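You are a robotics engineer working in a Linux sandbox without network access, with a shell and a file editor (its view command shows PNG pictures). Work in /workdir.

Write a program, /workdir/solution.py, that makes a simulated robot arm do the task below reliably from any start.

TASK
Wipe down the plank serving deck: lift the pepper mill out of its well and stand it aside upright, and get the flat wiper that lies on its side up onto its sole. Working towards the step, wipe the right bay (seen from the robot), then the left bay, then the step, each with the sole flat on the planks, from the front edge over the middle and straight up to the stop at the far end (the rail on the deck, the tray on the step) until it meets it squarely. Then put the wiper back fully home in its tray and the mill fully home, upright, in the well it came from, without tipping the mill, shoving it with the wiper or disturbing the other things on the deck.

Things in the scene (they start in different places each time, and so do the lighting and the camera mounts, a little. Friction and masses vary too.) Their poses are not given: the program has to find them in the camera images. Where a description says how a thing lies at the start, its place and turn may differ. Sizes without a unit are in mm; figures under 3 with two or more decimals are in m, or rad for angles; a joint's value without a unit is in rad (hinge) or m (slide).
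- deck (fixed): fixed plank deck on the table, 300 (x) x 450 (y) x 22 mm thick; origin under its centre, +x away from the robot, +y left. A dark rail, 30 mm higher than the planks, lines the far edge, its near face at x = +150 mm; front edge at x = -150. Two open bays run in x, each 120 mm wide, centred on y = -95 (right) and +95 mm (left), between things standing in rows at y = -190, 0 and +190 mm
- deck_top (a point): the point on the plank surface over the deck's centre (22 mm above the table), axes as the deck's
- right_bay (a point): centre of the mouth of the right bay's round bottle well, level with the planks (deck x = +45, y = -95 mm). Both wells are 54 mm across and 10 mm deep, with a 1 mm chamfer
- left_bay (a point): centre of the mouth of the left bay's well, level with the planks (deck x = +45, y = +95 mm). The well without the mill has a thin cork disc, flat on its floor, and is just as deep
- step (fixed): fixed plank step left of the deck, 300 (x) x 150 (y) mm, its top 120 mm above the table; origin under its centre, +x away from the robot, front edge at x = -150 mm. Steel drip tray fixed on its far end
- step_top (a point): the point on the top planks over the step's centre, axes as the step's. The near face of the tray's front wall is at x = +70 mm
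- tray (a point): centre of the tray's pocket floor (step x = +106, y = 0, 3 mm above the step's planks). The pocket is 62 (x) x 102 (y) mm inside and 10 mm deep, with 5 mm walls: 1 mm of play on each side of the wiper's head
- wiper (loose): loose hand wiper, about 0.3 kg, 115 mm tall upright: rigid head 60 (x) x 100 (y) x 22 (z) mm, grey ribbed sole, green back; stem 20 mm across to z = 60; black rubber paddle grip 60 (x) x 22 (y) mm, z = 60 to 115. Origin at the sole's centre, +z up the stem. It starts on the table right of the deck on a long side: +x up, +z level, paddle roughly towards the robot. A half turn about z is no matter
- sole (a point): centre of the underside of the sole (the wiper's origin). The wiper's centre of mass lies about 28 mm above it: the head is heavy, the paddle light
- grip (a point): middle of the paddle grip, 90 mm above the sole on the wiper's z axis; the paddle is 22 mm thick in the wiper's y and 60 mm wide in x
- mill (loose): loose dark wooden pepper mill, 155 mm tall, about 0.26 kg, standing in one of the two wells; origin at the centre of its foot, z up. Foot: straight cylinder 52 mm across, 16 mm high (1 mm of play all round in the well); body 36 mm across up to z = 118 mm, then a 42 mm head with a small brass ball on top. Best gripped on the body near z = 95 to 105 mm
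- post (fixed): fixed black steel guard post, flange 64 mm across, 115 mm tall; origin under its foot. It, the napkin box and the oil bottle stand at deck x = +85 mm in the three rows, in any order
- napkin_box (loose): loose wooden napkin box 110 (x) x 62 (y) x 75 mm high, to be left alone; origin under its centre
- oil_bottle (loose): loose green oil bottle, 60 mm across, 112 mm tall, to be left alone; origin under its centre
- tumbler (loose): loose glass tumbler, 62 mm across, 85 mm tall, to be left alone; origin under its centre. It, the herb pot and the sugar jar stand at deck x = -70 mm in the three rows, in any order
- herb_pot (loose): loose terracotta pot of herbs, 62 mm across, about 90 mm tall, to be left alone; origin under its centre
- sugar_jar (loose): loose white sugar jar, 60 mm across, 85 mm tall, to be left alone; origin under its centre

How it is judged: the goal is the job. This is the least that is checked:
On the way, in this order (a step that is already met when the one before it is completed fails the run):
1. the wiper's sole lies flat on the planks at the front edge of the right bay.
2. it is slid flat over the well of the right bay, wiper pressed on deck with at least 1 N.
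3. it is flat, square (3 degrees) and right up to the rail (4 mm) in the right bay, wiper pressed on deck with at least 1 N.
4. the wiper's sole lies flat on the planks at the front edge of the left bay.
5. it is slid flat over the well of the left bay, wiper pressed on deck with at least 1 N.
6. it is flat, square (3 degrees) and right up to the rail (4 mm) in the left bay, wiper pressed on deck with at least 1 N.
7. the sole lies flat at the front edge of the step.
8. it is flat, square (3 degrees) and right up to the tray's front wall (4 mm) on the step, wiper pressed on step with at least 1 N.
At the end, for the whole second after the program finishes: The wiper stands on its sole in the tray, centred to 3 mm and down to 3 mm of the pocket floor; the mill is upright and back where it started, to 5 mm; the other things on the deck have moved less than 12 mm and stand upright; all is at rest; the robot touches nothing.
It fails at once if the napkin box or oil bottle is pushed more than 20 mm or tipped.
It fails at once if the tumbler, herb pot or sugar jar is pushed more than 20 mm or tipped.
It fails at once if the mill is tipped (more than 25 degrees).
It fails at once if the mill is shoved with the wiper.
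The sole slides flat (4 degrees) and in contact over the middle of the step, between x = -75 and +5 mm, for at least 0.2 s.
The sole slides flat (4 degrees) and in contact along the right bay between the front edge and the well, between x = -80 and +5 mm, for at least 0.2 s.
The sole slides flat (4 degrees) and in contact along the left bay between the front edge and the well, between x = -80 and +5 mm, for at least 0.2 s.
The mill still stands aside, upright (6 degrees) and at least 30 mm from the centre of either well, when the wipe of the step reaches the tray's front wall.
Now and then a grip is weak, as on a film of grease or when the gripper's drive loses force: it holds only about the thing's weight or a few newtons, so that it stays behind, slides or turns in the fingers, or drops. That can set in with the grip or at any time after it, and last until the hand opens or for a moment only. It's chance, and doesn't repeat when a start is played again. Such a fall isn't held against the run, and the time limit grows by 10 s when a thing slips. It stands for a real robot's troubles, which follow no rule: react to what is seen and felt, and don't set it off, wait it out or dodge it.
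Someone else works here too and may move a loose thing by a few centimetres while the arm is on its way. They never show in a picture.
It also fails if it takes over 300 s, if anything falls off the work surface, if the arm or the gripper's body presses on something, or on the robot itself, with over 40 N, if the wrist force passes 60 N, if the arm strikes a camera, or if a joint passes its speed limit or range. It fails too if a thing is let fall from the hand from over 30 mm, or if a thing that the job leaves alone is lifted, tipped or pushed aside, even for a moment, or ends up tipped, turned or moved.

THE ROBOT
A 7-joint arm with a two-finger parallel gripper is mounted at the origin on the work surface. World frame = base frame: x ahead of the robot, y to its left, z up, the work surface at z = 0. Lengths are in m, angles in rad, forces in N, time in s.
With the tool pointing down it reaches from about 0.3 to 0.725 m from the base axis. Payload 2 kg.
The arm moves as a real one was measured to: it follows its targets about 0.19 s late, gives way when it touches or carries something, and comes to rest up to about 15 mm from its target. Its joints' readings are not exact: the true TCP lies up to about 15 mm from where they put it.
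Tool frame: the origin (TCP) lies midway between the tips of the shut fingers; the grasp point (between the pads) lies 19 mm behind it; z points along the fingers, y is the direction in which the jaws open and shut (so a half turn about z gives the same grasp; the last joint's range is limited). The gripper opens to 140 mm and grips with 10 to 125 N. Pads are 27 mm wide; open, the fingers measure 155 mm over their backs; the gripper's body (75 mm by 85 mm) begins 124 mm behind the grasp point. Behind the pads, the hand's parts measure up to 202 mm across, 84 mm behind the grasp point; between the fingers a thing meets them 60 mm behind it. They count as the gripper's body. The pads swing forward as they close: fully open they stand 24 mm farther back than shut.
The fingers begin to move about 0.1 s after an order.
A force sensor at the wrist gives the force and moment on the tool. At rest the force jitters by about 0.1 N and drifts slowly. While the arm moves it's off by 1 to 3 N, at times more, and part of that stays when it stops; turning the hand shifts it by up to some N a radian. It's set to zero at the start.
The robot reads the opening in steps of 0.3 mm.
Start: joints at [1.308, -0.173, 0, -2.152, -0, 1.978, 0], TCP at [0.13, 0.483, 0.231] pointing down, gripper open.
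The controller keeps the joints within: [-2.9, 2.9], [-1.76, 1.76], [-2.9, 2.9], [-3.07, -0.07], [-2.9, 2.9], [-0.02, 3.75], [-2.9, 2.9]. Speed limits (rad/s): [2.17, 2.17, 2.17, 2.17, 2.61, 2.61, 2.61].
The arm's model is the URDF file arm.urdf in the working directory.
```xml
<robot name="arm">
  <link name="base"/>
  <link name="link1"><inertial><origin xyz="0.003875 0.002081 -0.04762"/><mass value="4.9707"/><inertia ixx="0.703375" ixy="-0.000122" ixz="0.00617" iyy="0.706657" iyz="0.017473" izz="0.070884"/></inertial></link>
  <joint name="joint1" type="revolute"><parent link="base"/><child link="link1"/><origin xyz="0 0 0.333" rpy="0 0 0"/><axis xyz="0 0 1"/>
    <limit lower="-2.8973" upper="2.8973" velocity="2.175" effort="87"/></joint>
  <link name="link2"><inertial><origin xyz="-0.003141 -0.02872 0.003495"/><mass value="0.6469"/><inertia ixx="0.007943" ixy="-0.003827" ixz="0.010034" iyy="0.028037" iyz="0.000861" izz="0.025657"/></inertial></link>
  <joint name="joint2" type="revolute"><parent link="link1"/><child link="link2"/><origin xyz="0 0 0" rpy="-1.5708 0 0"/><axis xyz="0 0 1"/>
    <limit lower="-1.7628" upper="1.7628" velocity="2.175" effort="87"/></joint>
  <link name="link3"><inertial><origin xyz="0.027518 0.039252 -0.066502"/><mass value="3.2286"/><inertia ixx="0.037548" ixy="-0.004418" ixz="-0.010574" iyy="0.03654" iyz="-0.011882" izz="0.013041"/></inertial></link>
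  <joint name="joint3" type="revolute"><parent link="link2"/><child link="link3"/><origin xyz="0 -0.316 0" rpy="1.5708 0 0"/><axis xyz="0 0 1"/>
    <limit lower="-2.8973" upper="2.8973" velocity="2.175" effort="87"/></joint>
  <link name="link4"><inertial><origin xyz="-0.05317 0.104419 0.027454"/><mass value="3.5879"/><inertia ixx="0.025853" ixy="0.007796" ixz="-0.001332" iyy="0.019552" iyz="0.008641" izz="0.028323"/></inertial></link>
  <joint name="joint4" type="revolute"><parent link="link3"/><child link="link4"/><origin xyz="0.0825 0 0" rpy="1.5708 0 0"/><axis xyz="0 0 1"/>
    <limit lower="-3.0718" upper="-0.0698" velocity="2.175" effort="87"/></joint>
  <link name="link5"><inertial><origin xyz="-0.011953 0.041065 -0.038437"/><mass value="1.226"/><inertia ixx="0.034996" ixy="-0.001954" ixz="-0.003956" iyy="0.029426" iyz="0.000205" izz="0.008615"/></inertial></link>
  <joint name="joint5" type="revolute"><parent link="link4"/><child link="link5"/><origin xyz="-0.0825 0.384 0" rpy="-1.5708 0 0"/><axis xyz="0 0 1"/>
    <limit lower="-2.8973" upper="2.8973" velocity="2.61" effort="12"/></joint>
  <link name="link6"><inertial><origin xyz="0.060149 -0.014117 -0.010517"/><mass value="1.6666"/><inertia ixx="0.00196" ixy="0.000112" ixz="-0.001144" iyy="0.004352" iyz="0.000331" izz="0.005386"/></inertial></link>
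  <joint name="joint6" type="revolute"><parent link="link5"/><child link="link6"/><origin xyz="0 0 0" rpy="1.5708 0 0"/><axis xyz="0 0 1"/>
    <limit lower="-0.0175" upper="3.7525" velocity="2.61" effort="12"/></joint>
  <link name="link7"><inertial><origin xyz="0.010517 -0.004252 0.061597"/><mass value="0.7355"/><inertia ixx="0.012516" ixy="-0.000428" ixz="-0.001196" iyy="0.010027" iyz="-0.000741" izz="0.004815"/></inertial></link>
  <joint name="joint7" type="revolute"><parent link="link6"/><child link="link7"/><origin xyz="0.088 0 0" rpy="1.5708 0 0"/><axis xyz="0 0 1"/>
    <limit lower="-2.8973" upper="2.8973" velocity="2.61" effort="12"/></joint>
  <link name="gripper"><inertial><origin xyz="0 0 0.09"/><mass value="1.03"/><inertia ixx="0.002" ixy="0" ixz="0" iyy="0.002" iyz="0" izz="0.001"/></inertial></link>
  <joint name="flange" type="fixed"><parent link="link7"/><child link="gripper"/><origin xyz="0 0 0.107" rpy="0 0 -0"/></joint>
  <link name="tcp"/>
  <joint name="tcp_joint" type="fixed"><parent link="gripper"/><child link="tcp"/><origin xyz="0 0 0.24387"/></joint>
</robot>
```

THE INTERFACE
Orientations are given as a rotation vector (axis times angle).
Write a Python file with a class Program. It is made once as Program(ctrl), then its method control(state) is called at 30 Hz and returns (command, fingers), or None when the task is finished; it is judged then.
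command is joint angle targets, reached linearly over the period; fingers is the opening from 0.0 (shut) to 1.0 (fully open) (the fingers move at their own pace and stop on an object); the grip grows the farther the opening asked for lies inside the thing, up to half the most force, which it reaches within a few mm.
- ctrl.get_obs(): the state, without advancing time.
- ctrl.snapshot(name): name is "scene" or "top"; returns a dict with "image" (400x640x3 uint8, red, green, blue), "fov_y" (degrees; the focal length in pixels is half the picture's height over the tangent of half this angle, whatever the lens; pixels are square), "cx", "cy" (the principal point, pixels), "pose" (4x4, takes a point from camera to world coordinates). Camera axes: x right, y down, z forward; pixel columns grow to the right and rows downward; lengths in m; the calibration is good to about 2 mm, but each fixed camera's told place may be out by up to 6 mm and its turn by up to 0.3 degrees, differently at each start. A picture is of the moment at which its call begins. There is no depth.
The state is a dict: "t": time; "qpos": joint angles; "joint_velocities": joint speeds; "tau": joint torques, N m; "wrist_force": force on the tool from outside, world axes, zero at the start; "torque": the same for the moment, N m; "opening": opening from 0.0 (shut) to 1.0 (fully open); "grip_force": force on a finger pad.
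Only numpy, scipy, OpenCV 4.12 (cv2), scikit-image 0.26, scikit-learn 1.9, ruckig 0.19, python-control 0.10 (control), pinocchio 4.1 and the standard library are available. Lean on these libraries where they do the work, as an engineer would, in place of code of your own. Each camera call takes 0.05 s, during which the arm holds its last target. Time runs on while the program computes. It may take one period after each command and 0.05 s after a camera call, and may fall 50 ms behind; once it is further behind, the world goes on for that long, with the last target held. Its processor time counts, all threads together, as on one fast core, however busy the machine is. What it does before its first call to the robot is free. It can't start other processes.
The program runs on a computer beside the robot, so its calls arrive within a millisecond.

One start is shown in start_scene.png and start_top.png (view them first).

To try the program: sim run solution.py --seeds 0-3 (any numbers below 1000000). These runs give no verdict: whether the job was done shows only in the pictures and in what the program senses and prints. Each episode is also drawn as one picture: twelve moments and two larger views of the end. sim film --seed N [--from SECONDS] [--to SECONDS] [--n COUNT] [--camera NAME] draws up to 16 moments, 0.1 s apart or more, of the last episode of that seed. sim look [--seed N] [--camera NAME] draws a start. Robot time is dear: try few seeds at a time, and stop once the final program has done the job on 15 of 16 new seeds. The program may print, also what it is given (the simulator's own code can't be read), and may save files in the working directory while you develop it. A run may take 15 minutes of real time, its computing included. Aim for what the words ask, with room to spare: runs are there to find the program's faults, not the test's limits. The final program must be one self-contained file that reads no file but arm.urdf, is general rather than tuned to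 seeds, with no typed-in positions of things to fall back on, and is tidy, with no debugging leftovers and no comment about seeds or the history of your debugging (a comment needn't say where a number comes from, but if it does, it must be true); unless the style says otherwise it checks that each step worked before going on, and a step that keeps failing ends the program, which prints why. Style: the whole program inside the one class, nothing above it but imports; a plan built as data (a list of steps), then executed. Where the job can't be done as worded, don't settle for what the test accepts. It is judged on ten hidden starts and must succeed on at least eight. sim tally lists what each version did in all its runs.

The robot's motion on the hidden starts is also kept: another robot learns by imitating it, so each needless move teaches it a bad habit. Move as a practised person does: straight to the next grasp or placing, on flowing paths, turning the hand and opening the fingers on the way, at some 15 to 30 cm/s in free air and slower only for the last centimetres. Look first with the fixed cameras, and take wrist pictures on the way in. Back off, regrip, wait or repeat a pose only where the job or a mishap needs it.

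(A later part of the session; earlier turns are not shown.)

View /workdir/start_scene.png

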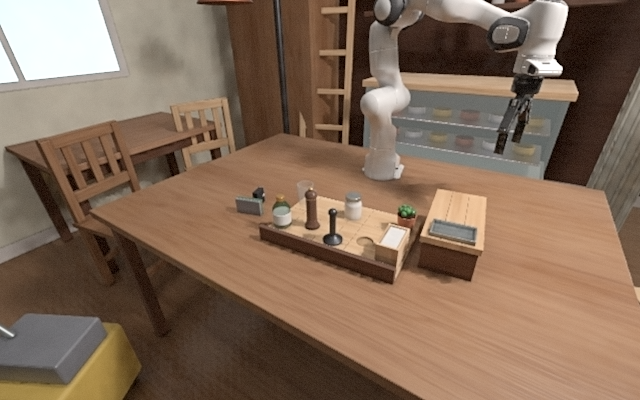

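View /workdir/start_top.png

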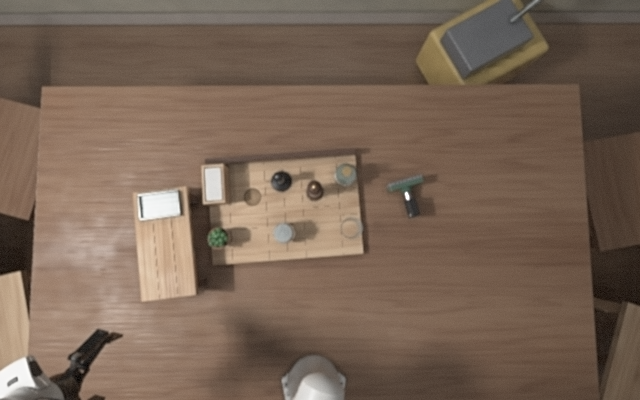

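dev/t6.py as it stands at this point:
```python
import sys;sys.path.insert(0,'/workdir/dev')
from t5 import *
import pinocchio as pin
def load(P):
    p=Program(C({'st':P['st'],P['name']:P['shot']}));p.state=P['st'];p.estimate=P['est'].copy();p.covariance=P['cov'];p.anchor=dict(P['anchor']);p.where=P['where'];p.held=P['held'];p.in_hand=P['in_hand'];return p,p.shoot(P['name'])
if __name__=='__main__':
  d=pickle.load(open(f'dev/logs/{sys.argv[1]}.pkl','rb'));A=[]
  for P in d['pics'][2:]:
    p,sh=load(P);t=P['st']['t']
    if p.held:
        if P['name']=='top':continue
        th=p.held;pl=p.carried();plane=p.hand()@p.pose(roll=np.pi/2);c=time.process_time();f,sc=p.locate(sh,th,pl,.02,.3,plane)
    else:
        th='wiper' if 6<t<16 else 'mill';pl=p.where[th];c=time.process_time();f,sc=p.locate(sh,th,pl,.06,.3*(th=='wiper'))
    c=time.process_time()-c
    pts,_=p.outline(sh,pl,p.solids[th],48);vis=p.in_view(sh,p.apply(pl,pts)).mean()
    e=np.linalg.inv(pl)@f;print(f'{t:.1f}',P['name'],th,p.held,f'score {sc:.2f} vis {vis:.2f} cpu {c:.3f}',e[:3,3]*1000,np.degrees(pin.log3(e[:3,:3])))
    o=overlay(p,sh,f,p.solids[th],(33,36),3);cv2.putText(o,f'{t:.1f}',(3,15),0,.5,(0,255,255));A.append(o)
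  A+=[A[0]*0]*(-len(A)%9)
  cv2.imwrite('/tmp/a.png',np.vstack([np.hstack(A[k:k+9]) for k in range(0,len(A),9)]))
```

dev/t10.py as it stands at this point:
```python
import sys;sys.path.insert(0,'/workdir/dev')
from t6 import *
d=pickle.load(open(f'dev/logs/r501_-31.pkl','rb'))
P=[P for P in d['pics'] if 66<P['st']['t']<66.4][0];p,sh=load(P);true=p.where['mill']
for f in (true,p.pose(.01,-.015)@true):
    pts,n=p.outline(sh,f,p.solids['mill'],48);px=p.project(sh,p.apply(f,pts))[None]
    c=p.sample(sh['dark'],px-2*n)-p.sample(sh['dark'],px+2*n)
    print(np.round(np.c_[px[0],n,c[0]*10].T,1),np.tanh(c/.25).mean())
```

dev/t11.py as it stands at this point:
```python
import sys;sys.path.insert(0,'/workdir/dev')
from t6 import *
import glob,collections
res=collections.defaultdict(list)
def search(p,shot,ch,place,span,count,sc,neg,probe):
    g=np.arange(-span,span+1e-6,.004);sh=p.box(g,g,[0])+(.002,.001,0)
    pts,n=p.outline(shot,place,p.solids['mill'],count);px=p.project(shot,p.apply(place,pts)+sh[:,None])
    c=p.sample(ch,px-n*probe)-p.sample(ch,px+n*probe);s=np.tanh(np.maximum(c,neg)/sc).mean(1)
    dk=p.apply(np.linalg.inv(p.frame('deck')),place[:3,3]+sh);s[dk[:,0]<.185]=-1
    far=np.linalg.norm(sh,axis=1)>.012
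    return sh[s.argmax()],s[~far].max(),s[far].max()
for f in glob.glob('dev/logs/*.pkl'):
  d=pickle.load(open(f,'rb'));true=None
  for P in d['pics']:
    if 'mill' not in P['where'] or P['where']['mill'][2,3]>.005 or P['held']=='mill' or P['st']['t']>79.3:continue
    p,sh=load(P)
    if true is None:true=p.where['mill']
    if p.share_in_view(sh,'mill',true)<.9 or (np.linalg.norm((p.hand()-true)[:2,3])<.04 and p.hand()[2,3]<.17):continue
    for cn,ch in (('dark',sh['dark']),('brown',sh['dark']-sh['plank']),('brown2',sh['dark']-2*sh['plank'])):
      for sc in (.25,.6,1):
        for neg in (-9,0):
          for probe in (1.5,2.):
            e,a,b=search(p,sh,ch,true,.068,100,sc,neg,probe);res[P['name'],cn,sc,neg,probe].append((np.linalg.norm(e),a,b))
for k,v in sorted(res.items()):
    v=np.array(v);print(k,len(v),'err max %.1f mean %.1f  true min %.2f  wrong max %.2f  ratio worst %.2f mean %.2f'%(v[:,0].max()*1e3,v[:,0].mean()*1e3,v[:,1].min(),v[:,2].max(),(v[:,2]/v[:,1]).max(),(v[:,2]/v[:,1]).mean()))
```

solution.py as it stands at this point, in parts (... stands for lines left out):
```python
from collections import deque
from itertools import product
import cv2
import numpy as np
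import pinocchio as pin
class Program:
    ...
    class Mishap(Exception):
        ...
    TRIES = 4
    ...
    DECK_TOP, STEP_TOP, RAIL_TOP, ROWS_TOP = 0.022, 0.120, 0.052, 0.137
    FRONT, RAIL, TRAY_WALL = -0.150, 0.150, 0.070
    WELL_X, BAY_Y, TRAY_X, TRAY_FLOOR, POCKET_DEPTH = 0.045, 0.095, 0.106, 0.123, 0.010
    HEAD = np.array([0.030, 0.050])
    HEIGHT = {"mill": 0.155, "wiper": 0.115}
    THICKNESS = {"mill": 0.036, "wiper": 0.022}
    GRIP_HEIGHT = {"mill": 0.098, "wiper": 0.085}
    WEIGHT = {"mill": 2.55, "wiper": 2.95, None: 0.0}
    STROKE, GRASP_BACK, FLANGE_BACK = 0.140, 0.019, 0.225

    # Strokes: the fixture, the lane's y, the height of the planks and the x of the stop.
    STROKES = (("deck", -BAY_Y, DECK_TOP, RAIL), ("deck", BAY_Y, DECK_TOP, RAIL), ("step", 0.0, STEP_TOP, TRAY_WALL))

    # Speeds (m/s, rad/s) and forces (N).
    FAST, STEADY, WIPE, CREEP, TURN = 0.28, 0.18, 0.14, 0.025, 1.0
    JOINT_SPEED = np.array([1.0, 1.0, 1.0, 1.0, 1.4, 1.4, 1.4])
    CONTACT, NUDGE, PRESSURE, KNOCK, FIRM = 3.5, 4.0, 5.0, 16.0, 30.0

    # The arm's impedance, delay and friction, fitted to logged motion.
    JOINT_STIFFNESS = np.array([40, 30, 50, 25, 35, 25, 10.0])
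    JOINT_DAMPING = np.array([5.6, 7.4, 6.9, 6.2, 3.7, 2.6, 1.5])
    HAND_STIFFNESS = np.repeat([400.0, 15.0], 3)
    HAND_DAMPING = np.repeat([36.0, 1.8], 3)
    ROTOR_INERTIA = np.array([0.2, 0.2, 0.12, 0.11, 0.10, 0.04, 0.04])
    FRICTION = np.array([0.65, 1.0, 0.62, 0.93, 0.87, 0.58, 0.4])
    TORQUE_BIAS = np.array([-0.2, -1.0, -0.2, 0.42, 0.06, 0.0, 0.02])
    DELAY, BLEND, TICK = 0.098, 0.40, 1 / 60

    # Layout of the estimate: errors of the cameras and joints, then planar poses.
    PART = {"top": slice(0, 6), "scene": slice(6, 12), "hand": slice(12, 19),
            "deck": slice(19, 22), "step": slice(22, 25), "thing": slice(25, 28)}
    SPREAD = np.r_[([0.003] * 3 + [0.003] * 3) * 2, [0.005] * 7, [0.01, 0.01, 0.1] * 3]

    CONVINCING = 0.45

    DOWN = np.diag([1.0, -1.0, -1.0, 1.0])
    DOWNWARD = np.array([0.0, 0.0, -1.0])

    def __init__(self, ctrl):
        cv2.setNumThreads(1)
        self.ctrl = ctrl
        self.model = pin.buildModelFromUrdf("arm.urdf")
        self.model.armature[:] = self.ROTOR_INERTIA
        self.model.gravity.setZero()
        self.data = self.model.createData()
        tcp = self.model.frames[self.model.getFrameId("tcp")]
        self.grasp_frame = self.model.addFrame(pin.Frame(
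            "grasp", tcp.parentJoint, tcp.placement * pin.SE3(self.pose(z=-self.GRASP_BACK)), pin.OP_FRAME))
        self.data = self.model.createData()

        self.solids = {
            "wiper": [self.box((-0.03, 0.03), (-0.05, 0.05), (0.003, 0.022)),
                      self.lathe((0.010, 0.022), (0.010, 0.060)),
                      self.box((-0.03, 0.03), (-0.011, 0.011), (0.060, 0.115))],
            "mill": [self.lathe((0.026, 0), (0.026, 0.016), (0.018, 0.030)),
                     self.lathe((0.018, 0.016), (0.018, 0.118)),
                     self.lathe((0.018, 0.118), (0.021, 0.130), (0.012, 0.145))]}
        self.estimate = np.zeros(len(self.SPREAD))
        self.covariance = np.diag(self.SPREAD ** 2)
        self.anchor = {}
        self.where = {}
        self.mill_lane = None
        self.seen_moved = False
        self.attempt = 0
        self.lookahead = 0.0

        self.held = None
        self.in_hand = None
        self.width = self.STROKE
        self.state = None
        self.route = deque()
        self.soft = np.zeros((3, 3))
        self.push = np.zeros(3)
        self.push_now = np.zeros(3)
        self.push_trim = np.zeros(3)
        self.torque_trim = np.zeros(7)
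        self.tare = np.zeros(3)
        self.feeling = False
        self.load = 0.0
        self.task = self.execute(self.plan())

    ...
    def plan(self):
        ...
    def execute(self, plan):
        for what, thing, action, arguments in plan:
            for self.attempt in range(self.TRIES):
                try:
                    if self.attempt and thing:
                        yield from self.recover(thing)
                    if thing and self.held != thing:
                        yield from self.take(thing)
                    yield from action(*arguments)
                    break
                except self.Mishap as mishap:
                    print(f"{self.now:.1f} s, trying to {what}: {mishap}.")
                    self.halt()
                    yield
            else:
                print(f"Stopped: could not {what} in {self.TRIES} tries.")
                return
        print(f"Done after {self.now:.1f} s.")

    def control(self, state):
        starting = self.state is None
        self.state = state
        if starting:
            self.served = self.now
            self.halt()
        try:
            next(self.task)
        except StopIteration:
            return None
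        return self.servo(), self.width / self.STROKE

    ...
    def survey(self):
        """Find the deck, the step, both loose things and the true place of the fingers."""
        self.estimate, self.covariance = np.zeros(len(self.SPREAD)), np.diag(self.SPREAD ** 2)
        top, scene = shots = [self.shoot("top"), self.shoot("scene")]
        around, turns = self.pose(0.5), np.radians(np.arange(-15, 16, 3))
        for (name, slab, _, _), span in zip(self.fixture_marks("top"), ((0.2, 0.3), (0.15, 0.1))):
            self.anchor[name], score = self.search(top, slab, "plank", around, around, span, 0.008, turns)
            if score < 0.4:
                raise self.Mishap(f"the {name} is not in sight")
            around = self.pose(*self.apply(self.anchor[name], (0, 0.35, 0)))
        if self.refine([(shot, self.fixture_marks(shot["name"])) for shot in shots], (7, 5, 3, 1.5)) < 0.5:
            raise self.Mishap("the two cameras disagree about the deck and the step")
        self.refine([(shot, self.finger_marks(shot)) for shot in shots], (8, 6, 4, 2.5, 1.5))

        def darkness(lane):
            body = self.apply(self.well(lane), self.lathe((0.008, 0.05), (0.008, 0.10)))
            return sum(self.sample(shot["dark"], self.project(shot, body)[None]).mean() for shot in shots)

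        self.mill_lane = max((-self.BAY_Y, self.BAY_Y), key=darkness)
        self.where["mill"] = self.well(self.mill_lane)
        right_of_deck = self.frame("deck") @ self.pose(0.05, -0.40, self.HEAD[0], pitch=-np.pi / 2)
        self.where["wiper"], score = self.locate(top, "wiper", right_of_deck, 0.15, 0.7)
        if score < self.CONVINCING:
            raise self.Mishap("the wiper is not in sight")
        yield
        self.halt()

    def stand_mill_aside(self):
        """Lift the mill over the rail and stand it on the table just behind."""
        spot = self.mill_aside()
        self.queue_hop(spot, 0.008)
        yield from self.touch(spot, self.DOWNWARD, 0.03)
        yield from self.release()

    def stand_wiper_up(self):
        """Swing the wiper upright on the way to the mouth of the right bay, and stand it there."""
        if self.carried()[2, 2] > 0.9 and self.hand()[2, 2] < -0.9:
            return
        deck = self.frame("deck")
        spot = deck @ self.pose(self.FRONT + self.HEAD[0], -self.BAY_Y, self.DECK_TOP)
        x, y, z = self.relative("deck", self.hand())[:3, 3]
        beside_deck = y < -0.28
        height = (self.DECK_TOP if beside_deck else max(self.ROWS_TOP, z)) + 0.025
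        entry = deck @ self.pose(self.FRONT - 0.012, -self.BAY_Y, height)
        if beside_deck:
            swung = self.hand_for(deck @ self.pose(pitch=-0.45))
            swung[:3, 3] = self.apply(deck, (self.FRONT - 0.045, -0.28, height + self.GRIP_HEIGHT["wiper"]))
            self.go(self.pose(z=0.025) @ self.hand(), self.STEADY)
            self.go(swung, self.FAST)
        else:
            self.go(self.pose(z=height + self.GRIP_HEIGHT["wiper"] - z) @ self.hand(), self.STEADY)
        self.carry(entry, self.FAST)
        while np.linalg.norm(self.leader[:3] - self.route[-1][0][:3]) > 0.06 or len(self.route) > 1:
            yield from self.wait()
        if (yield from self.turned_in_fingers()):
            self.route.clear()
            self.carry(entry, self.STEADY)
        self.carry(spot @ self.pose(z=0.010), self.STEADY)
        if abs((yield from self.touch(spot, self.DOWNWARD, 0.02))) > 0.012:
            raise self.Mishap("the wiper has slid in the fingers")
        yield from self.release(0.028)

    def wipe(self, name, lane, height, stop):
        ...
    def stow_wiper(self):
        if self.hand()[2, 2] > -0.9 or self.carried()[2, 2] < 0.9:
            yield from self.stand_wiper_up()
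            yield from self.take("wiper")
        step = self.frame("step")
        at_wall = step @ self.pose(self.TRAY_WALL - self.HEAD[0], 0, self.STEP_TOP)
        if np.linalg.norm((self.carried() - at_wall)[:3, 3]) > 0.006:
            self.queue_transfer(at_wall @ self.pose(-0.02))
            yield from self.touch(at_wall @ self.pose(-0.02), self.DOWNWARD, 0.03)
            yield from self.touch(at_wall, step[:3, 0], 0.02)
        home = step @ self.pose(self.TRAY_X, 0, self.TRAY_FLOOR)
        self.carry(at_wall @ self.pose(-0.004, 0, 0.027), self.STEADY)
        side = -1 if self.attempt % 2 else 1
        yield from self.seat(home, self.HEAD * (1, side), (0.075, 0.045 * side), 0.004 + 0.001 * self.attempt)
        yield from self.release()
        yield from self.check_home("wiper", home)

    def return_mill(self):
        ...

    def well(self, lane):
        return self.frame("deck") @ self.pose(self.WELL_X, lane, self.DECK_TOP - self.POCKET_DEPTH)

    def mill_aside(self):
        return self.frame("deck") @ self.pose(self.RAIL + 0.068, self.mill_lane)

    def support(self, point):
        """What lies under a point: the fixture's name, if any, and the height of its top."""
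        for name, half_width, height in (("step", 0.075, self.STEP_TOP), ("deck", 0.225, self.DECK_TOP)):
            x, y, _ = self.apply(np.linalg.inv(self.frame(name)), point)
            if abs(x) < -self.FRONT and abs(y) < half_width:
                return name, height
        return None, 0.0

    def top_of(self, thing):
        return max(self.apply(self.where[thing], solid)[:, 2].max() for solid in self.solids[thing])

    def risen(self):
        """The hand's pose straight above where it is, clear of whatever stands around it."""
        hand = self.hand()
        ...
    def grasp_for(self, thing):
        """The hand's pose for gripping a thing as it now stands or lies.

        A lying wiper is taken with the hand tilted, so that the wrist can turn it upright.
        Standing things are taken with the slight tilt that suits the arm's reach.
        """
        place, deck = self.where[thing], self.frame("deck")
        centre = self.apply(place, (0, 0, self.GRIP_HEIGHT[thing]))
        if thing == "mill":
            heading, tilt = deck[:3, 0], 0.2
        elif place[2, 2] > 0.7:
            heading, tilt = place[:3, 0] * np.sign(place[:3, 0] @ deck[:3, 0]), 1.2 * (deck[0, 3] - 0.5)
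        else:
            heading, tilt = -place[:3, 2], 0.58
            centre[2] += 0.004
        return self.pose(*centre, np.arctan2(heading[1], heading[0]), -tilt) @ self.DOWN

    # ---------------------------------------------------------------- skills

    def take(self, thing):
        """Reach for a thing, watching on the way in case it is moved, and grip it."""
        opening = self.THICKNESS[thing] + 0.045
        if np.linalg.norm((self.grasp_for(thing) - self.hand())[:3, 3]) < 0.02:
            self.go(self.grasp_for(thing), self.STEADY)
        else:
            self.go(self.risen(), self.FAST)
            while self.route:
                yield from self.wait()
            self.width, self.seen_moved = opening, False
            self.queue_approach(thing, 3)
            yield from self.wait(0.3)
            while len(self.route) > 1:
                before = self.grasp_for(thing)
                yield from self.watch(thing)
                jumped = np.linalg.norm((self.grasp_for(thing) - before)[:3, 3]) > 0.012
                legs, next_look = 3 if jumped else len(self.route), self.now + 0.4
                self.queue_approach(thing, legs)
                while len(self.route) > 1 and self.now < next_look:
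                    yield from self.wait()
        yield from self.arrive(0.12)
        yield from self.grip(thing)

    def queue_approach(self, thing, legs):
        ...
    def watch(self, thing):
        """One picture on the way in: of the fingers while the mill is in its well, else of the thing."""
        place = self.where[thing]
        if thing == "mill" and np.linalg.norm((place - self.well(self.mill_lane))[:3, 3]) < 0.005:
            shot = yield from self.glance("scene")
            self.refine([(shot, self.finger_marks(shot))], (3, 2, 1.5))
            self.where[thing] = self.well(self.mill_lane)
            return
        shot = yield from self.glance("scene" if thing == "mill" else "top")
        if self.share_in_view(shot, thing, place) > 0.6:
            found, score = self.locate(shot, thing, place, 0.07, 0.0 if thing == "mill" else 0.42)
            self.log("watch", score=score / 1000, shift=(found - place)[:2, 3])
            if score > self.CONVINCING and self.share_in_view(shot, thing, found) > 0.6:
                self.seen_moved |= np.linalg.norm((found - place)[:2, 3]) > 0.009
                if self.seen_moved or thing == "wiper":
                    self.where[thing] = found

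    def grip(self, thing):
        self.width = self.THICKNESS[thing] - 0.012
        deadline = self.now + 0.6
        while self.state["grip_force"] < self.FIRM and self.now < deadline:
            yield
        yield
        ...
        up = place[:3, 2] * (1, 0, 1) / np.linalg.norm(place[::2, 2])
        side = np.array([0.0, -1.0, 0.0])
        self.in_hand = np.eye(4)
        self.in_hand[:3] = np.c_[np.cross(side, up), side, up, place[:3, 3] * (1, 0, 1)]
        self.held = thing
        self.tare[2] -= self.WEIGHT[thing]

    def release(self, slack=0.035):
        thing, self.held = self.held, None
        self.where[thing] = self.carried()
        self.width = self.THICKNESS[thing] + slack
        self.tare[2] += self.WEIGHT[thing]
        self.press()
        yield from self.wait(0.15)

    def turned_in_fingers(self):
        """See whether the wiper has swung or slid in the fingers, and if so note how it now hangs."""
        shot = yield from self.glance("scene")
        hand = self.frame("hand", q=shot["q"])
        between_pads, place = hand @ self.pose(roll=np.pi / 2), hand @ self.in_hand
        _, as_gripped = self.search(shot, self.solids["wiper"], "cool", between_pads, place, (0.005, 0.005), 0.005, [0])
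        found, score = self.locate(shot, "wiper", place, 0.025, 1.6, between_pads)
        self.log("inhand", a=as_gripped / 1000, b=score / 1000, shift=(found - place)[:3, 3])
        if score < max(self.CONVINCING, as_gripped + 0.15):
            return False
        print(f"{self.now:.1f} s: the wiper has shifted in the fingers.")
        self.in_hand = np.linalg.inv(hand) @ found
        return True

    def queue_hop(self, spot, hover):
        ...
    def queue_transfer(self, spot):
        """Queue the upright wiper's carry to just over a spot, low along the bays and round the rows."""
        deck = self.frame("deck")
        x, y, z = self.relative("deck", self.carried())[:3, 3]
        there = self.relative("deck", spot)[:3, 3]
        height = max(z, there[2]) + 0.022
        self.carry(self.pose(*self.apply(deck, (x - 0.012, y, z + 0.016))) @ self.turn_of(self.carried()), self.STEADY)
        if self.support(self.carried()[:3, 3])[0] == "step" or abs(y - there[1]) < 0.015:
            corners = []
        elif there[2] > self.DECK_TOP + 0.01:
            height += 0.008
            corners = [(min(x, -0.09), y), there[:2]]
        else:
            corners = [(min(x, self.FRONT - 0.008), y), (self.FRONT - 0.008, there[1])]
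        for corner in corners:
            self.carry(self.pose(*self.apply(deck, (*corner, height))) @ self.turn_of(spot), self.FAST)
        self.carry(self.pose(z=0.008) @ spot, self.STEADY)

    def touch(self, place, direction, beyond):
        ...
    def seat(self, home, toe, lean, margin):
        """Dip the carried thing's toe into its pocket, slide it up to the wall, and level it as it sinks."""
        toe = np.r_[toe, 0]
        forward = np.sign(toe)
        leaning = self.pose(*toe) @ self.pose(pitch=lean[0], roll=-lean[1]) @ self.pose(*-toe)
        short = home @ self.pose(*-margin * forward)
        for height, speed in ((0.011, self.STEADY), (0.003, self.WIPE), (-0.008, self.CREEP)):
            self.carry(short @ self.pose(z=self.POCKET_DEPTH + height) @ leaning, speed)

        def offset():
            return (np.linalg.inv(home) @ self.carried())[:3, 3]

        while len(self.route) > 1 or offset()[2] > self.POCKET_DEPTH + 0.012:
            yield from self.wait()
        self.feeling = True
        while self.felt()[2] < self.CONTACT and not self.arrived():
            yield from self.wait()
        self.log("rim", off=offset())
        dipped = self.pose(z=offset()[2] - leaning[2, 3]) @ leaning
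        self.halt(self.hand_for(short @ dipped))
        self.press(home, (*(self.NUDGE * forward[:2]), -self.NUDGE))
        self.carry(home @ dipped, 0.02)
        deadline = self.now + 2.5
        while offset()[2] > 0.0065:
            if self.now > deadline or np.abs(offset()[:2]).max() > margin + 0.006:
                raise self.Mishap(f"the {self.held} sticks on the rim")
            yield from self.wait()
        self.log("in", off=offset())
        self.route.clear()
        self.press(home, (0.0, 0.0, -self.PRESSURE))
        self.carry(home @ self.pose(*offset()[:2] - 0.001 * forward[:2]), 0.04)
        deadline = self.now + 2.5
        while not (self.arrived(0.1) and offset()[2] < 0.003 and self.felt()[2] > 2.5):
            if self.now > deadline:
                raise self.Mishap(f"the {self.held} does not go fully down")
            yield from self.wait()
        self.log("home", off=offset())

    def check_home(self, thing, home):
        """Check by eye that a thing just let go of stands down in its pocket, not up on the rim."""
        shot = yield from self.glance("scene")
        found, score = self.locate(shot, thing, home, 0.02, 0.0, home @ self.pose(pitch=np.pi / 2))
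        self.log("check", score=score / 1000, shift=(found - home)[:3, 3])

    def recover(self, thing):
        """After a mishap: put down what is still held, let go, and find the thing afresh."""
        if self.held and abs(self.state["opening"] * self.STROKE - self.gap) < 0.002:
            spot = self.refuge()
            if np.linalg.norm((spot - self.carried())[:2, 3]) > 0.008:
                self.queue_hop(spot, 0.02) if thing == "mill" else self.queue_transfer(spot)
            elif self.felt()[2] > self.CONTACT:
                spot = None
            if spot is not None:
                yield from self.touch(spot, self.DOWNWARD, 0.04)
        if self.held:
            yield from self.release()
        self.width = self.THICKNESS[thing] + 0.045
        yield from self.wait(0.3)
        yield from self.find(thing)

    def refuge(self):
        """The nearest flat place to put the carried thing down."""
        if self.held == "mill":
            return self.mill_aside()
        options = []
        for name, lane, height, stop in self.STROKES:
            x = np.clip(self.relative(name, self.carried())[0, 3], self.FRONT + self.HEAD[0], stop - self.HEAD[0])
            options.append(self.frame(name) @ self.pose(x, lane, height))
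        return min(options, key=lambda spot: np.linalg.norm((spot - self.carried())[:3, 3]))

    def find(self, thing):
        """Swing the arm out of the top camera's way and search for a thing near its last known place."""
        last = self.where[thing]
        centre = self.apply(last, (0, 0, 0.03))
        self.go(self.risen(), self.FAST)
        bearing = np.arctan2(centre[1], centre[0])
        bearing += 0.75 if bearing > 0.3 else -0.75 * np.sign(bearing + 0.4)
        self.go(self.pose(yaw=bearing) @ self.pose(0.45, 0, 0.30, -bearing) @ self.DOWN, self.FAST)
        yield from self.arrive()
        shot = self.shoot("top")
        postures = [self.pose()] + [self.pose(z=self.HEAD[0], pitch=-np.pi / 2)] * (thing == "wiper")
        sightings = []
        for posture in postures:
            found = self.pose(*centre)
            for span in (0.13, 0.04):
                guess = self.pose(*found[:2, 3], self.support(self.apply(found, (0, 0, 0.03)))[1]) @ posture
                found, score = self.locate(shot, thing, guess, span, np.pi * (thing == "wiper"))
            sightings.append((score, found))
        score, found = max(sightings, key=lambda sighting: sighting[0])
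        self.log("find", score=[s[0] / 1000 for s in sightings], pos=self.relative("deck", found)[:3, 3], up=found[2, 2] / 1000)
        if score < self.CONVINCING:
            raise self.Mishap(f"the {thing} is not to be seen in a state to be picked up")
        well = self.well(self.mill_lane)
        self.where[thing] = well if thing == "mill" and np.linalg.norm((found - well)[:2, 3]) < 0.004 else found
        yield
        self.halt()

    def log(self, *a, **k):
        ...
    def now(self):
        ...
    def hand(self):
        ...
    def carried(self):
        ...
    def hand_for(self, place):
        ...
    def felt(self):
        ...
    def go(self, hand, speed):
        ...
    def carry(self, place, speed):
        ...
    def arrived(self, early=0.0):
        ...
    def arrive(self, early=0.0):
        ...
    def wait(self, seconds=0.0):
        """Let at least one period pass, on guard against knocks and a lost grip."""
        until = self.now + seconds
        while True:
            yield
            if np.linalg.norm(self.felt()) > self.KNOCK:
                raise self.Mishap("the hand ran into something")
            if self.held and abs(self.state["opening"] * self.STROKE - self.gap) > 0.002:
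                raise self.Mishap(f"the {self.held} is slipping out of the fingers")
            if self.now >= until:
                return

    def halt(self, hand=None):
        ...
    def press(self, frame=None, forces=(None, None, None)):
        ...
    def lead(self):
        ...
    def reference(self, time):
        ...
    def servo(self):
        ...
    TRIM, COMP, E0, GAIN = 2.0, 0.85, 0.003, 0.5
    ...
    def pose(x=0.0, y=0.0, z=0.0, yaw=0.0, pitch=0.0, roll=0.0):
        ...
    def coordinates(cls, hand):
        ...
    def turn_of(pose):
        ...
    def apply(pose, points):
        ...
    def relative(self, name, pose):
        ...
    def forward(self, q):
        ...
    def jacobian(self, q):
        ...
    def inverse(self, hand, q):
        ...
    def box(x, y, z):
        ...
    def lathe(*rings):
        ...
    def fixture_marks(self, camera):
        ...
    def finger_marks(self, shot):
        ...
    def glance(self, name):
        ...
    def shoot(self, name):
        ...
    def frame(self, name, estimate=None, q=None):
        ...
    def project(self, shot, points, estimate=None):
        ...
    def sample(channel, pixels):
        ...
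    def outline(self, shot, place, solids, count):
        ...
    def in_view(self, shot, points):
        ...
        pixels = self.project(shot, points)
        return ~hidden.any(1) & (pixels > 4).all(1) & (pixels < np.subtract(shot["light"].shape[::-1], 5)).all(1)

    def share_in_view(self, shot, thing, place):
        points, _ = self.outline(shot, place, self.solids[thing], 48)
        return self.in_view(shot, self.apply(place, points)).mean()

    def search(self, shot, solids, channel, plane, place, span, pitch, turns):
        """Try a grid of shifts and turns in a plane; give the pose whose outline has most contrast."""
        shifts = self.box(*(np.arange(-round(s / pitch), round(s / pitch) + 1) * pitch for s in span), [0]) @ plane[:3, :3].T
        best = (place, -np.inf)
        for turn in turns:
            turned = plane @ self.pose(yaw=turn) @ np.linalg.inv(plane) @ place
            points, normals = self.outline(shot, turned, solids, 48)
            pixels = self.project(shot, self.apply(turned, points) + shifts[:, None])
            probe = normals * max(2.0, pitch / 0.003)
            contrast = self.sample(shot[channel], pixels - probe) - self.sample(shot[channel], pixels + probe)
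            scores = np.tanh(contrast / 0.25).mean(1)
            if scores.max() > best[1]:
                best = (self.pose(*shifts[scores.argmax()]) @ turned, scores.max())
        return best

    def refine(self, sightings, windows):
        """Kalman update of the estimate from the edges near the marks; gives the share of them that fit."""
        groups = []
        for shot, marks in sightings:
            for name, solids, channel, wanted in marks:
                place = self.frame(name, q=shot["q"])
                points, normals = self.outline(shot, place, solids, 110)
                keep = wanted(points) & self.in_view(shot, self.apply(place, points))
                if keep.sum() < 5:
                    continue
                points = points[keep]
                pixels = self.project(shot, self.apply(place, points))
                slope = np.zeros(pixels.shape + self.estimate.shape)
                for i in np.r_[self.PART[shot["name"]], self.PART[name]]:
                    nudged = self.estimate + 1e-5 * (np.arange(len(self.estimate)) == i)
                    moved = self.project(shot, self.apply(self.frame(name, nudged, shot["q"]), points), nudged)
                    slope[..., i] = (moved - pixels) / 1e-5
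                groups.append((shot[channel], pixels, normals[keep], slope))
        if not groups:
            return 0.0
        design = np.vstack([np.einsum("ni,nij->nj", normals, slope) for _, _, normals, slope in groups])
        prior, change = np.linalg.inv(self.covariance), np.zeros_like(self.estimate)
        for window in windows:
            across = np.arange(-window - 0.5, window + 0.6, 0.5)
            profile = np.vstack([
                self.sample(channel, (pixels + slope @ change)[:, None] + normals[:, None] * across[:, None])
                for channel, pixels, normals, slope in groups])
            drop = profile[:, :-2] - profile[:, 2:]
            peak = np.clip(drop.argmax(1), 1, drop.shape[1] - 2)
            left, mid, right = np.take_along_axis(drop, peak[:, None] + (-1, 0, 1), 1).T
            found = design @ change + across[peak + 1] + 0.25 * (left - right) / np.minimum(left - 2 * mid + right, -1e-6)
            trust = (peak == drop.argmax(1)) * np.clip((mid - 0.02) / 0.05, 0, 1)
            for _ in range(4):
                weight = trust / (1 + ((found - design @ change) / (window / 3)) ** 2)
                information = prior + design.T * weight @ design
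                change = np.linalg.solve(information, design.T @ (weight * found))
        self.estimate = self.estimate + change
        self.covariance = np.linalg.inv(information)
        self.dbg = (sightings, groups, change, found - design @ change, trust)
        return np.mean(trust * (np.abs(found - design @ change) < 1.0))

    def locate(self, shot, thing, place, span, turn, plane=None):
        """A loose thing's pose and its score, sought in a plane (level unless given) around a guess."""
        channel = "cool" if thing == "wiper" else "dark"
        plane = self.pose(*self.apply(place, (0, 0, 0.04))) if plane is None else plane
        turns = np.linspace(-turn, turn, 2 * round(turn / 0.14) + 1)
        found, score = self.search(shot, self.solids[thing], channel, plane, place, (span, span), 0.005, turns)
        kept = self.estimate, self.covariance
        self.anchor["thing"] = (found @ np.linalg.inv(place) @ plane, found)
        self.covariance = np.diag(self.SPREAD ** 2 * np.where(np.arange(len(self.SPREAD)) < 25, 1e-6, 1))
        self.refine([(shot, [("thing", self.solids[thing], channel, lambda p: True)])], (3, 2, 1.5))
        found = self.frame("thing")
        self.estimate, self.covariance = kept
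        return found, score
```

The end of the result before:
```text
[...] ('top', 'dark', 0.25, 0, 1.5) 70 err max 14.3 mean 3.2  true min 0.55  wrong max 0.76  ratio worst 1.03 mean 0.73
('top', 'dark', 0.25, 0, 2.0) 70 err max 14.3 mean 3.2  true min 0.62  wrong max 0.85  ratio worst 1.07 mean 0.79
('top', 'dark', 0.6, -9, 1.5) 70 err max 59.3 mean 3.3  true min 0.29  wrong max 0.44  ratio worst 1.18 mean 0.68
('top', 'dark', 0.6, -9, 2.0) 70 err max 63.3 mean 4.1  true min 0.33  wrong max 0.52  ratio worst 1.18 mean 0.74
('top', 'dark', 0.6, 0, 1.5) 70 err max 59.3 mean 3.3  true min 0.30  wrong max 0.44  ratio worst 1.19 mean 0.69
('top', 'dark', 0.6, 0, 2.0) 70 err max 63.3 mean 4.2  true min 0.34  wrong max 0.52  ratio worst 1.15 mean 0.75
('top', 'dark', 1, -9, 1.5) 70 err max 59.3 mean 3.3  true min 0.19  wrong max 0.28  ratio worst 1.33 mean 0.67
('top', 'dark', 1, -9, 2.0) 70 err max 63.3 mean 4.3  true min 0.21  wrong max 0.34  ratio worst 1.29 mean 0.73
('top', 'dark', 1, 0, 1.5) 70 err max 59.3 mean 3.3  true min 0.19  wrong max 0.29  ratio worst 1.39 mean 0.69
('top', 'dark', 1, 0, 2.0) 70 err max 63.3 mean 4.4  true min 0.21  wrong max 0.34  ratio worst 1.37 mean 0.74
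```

```bash
cd /workdir; python - <<'E'
t=open('solution.py').read()
def rep(a,b,n=1):
    global t
    assert t.count(a)>=1,a
    t=t.replace(a,b)
def between(a,b,new):
    global t
    i=t.index(a);j=t.index(b,i) if b else len(t);t=t[:i]+new+t[j:]
between('    def search(self, shot','    def refine(','''    def search(self, shots, solids, channel, plane, place, span, pitch, turns):
        """Try a grid of shifts and turns in a plane; give the pose whose outline has most contrast."""
        grid = [np.arange(-round(half / pitch), round(half / pitch) + 1) * pitch for half in span]
        shifts = self.box(*grid, [0]) @ plane[:3, :3].T
        best = (place, -np.inf)
        for turn in turns:
            turned = plane @ self.pose(yaw=turn) @ np.linalg.inv(plane) @ place
            scores = 0.0
            for shot in shots:
                points, normals = self.outline(shot, turned, solids, 50 if len(turns) > 1 else 100)
                pixels = self.project(shot, self.apply(turned, points) + shifts[:, None])
                probe = normals * pitch / 0.0027
                contrast = self.sample(shot[channel], pixels - probe) - self.sample(shot[channel], pixels + probe)
                scores += np.tanh(np.maximum(contrast, 0) / 0.6).mean(1) / len(shots)
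            if scores.max() > best[1]:
                best = (self.pose(*shifts[scores.argmax()]) @ turned, scores.max())
        return best

''')
between('    def locate(self, shot',None,'''    def locate(self, shots, thing, place, span, turn=0.0, plane=None):
        """A loose thing's pose and its score, sought around a guess in a plane that is level unless given."""
        solids, channel = self.solids[thing], self.CHANNEL[thing]
        if plane is None:
            plane = self.pose(*self.apply(place, (0, 0, 0.04))) @ self.turn_of(self.frame("deck"))
        turns = np.linspace(-turn, turn, 2 * round(turn / 0.14) + 1)
        found, score = self.search(shots, solids, channel, plane, place, span, 0.005, turns)
        # Only the thing's own pose is refined here: the rest of the estimate is pinned, then restored.
        kept = self.estimate, self.covariance
        self.anchor["thing"] = (found @ np.linalg.inv(place) @ plane, found)
        spread = 1e-3 * self.SPREAD
        spread[self.PART["thing"]] = self.SPREAD[self.PART["thing"]]
        self.covariance = np.diag(spread ** 2)
        self.refine([(shot, [("thing", solids, channel, lambda p: True)]) for shot in shots], (3, 2, 1.5))
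        found = self.frame("thing")
        self.estimate, self.covariance = kept
        return found, score
''')
rep('    CONVINCING = 0.45\n','''    # The picture channel each thing stands out in, and the least score that counts as seeing it.
    CHANNEL = {"mill": "dark", "wiper": "cool"}
    CONVINCING = {"mill": 0.2, "wiper": 0.33, "fixture": 0.25}
''')
rep('self.search(top, slab','self.search([top], slab');rep('if score < 0.4:','if score < self.CONVINCING["fixture"]:')
rep('''self.locate(top, "wiper", right_of_deck, 0.15, 0.7)
        if score < self.CONVINCING:''','''self.locate([top], "wiper", right_of_deck, (0.15, 0.15), 0.7)
        if score < self.CONVINCING["wiper"]:''')
between('        shot = yield from self.glance("scene" if thing','    def grip(','''        shot = yield from self.glance("scene" if thing == "mill" else "top")
        found, score = self.locate([shot], thing, place, (0.07, 0.07), 0.0 if thing == "mill" else 0.42)
        _, unmoved = self.locate([shot], thing, place, (0.005, 0.005))
        self.log("watch", score=score / 1000, unmoved=unmoved / 1000, shift=(found - place)[:2, 3], view=self.share_in_view(shot, thing, place) / 1000)
        in_view = min(self.share_in_view(shot, thing, pose) for pose in (place, found))
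        if score < self.CONVINCING[thing] or in_view < 0.6:
            return
        if np.linalg.norm((found - place)[:2, 3]) > 0.009:
            if score > 1.25 * unmoved:
                print(f"{self.now:.1f} s: the {thing} has been moved.")
                self.where[thing] = found
        elif thing == "wiper":
            self.where[thing] = found

''')
rep('self.width, self.seen_moved = opening, False','self.width = self.THICKNESS[thing] + self.SLACK');rep('        opening = self.THICKNESS[thing] + 0.045\n','');rep('        self.seen_moved = False\n','')
rep('self.THICKNESS[thing] + 0.045','self.THICKNESS[thing] + self.SLACK');rep('def release(self, slack=0.035)','def release(self)');rep('+ slack','+ self.SLACK');rep('self.release(0.028)','self.release()')
rep('STROKE, GRASP_BACK, FLANGE_BACK = 0.140,','STROKE, SLACK, GRASP_BACK, FLANGE_BACK = 0.140, 0.038,')
between('        _, as_gripped =','            return False','''        _, as_gripped = self.locate([shot], "wiper", place, (0.005, 0.005), 0.0, between_pads)
        found, score = self.locate([shot], "wiper", place, (0.025, 0.025), 1.6, between_pads)
        self.log("inhand", a=as_gripped / 1000, b=score / 1000, shift=(found - place)[:3, 3])
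        if score < max(self.CONVINCING["wiper"], 1.25 * as_gripped):
''')
between('        found, score = self.locate(shot, thing, home','    def recover(','''        found, score = self.locate([shot], thing, home, (0.02, 0.02), 0.0, home @ self.pose(pitch=np.pi / 2))
        _, aside, up = (np.linalg.inv(home) @ found)[:3, 3]
        self.log("check", score=score / 1000, shift=(aside, up))
        if score < self.CONVINCING[thing] or up > 0.005 or abs(aside) > 0.008:
            raise self.Mishap(f"the {thing} does not look fully home")

''')
between('        shot = self.shoot("top")\n        postures','        yield\n        self.halt()\n\n    def log','''        if thing == "mill":
            shots, deck = [self.shoot("top"), self.shoot("scene")], self.frame("deck")
            sightings = [
                self.locate(shots, thing, deck @ self.pose(0, self.mill_lane, self.DECK_TOP), (0.12, 0.035)),
                self.locate(shots, thing, self.pose(0.025) @ self.mill_aside(), (0.055, 0.12))]
        else:
            shots, sightings = [self.shoot("top")], []
            for posture in (self.pose(), self.pose(z=self.HEAD[0], pitch=-np.pi / 2)):
                found = last
                for span in (0.12, 0.04):
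                    guess = self.pose(*found[:2, 3], self.surface_under(self.apply(found, (0, 0, 0.03)))) @ posture
                    found, score = self.locate(shots, thing, guess, (span, span), np.pi)
                sightings.append((found, score))
        found, score = max(sightings, key=lambda sighting: sighting[1])
        self.log("find", score=[s[1] / 1000 for s in sightings], pos=self.relative("deck", found)[:3, 3], up=found[2, 2] / 1000)
        if score < self.CONVINCING[thing]:
            raise self.Mishap(f"the {thing} is not to be seen in a state to be picked up")
        well = self.well(self.mill_lane)
        self.where[thing] = well if thing == "mill" and np.linalg.norm((found - well)[:2, 3]) < 0.004 else found
''')
between('    def support(','    def top_of','''    def surface_under(self, point):
        """The height of the step, deck or table under a point."""
        for name, half_width, height in (("step", 0.075, self.STEP_TOP), ("deck", 0.225, self.DECK_TOP)):
            x, y, _ = self.apply(np.linalg.inv(self.frame(name)), point)
            if abs(x) < -self.FRONT and abs(y) < half_width:
                return height
        return 0.0

''')
between('        self.carry(self.pose(*self.apply(deck, (x - 0.012','        elif there[2] >','''        self.carry(self.pose(*self.apply(deck, (x - 0.004, y, z + 0.016))) @ self.turn_of(self.carried()), self.STEADY)
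        if self.surface_under(self.carried()[:3, 3]) == self.STEP_TOP or abs(y - there[1]) < 0.015:
            corners = [there[:2]]
''')
rep('''self.FRONT + self.HEAD[0], stop - self.HEAD[0])''','''self.FRONT + self.HEAD[0], stop - 0.055)''')
rep('''            if np.linalg.norm(self.felt()) > self.KNOCK:''','''            self.recent_forces.append(np.linalg.norm(self.felt()))
            if min(self.recent_forces) > self.KNOCK:''')
rep('        self.feeling = False\n        self.load','        self.recent_forces = deque([0.0], maxlen=3)\n        self.feeling = False\n        self.load')
rep('0.28, 0.18, 0.14, 0.025, 1.0','0.28, 0.18, 0.14, 0.02, 1.0');rep('5.0, 16.0, 30.0','5.0, 15.0, 30.0')
rep('''and offset()[2] < 0.003 and self.felt()[2] > 2.5):''','''and abs(offset()[2]) < 0.0035 and self.felt()[2] > self.CONTACT):''')
open('solution.py','w').write(t)
E
python dev/t5.py | cut -c1-70 | head -24; cat > dev/t12.py <<'E'
import sys;sys.path.insert(0,'/workdir/dev')
from t6 import *
import glob
rng=np.random.default_rng(0);E=[]
for f in glob.glob('dev/logs/*.pkl'):
  d=pickle.load(open(f,'rb'));true=None
  for P in d['pics']:
    if 'mill' not in P['where'] or P['where']['mill'][2,3]>.005 or P['held']=='mill' or P['st']['t']>79.3 or P['name']!='scene':continue
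    p,sh=load(P)
    if true is None:true=p.where['mill']
    if p.share_in_view(sh,'mill',true)<.6:continue
    for k in range(4):
        a=rng.uniform(0,6.3);g=p.pose(*rng.uniform(.02,.05)*np.array([np.cos(a),np.sin(a)]))@true
        f_,s=p.locate([sh],'mill',g,(.07,.07));_,u=p.locate([sh],'mill',g,(.005,.005));E.append((*(f_-true)[:2,3]*1000,s,s/u))
E=np.array(E);np.set_printoptions(precision=2);print(len(E),np.percentile(E,[0,2,10,50,90,98,100],axis=0))
E
python dev/t12.py
```

```text
208 [[-3.34 -1.58  0.28  1.09]
 [-2.9  -1.31  0.29  1.26]
 [-2.66 -1.1   0.32  1.5 ]
 [-2.28 -0.86  0.34  2.26]
 [-1.81  1.67  0.42  4.03]
 [-1.09  1.75  0.44  5.48]
 [-0.94  1.82  0.45  7.4 ]]
Traceback (most recent call last):
  File "/workdir/dev/t5.py", line 23, in <module>
    print(i,round(t,2),sc,(p.hand()-p.forward(d['st']['qpos']))[:3,3]*1000,p.relative('deck',p.well)[1,3].round(3),p.relative('deck',p.where['wiper'])[:2,3]*1000,np.degrees(np.arctan2(*-p.relative('deck',p.where['wiper'])[1::-1,2])).round(1),p.relative('deck',p.frame('step'))[:2,3]*1000)
                                                                           ~~~~~~~~~~^^^^^^^^^^^^^^^
  File "/workdir/solution.py", line 715, in relative
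    return np.linalg.inv(self.frame(name)) @ pose
           ~~~~~~~~~~~~~~~~~~~~~~~~~~~~~~~~^~~~~~
ValueError: matmul: Input operand 1 does not have enough dimensions (has 0, gufunc core with signature (n?,k),(k,m?)->(n?,m?) requires 1)
```

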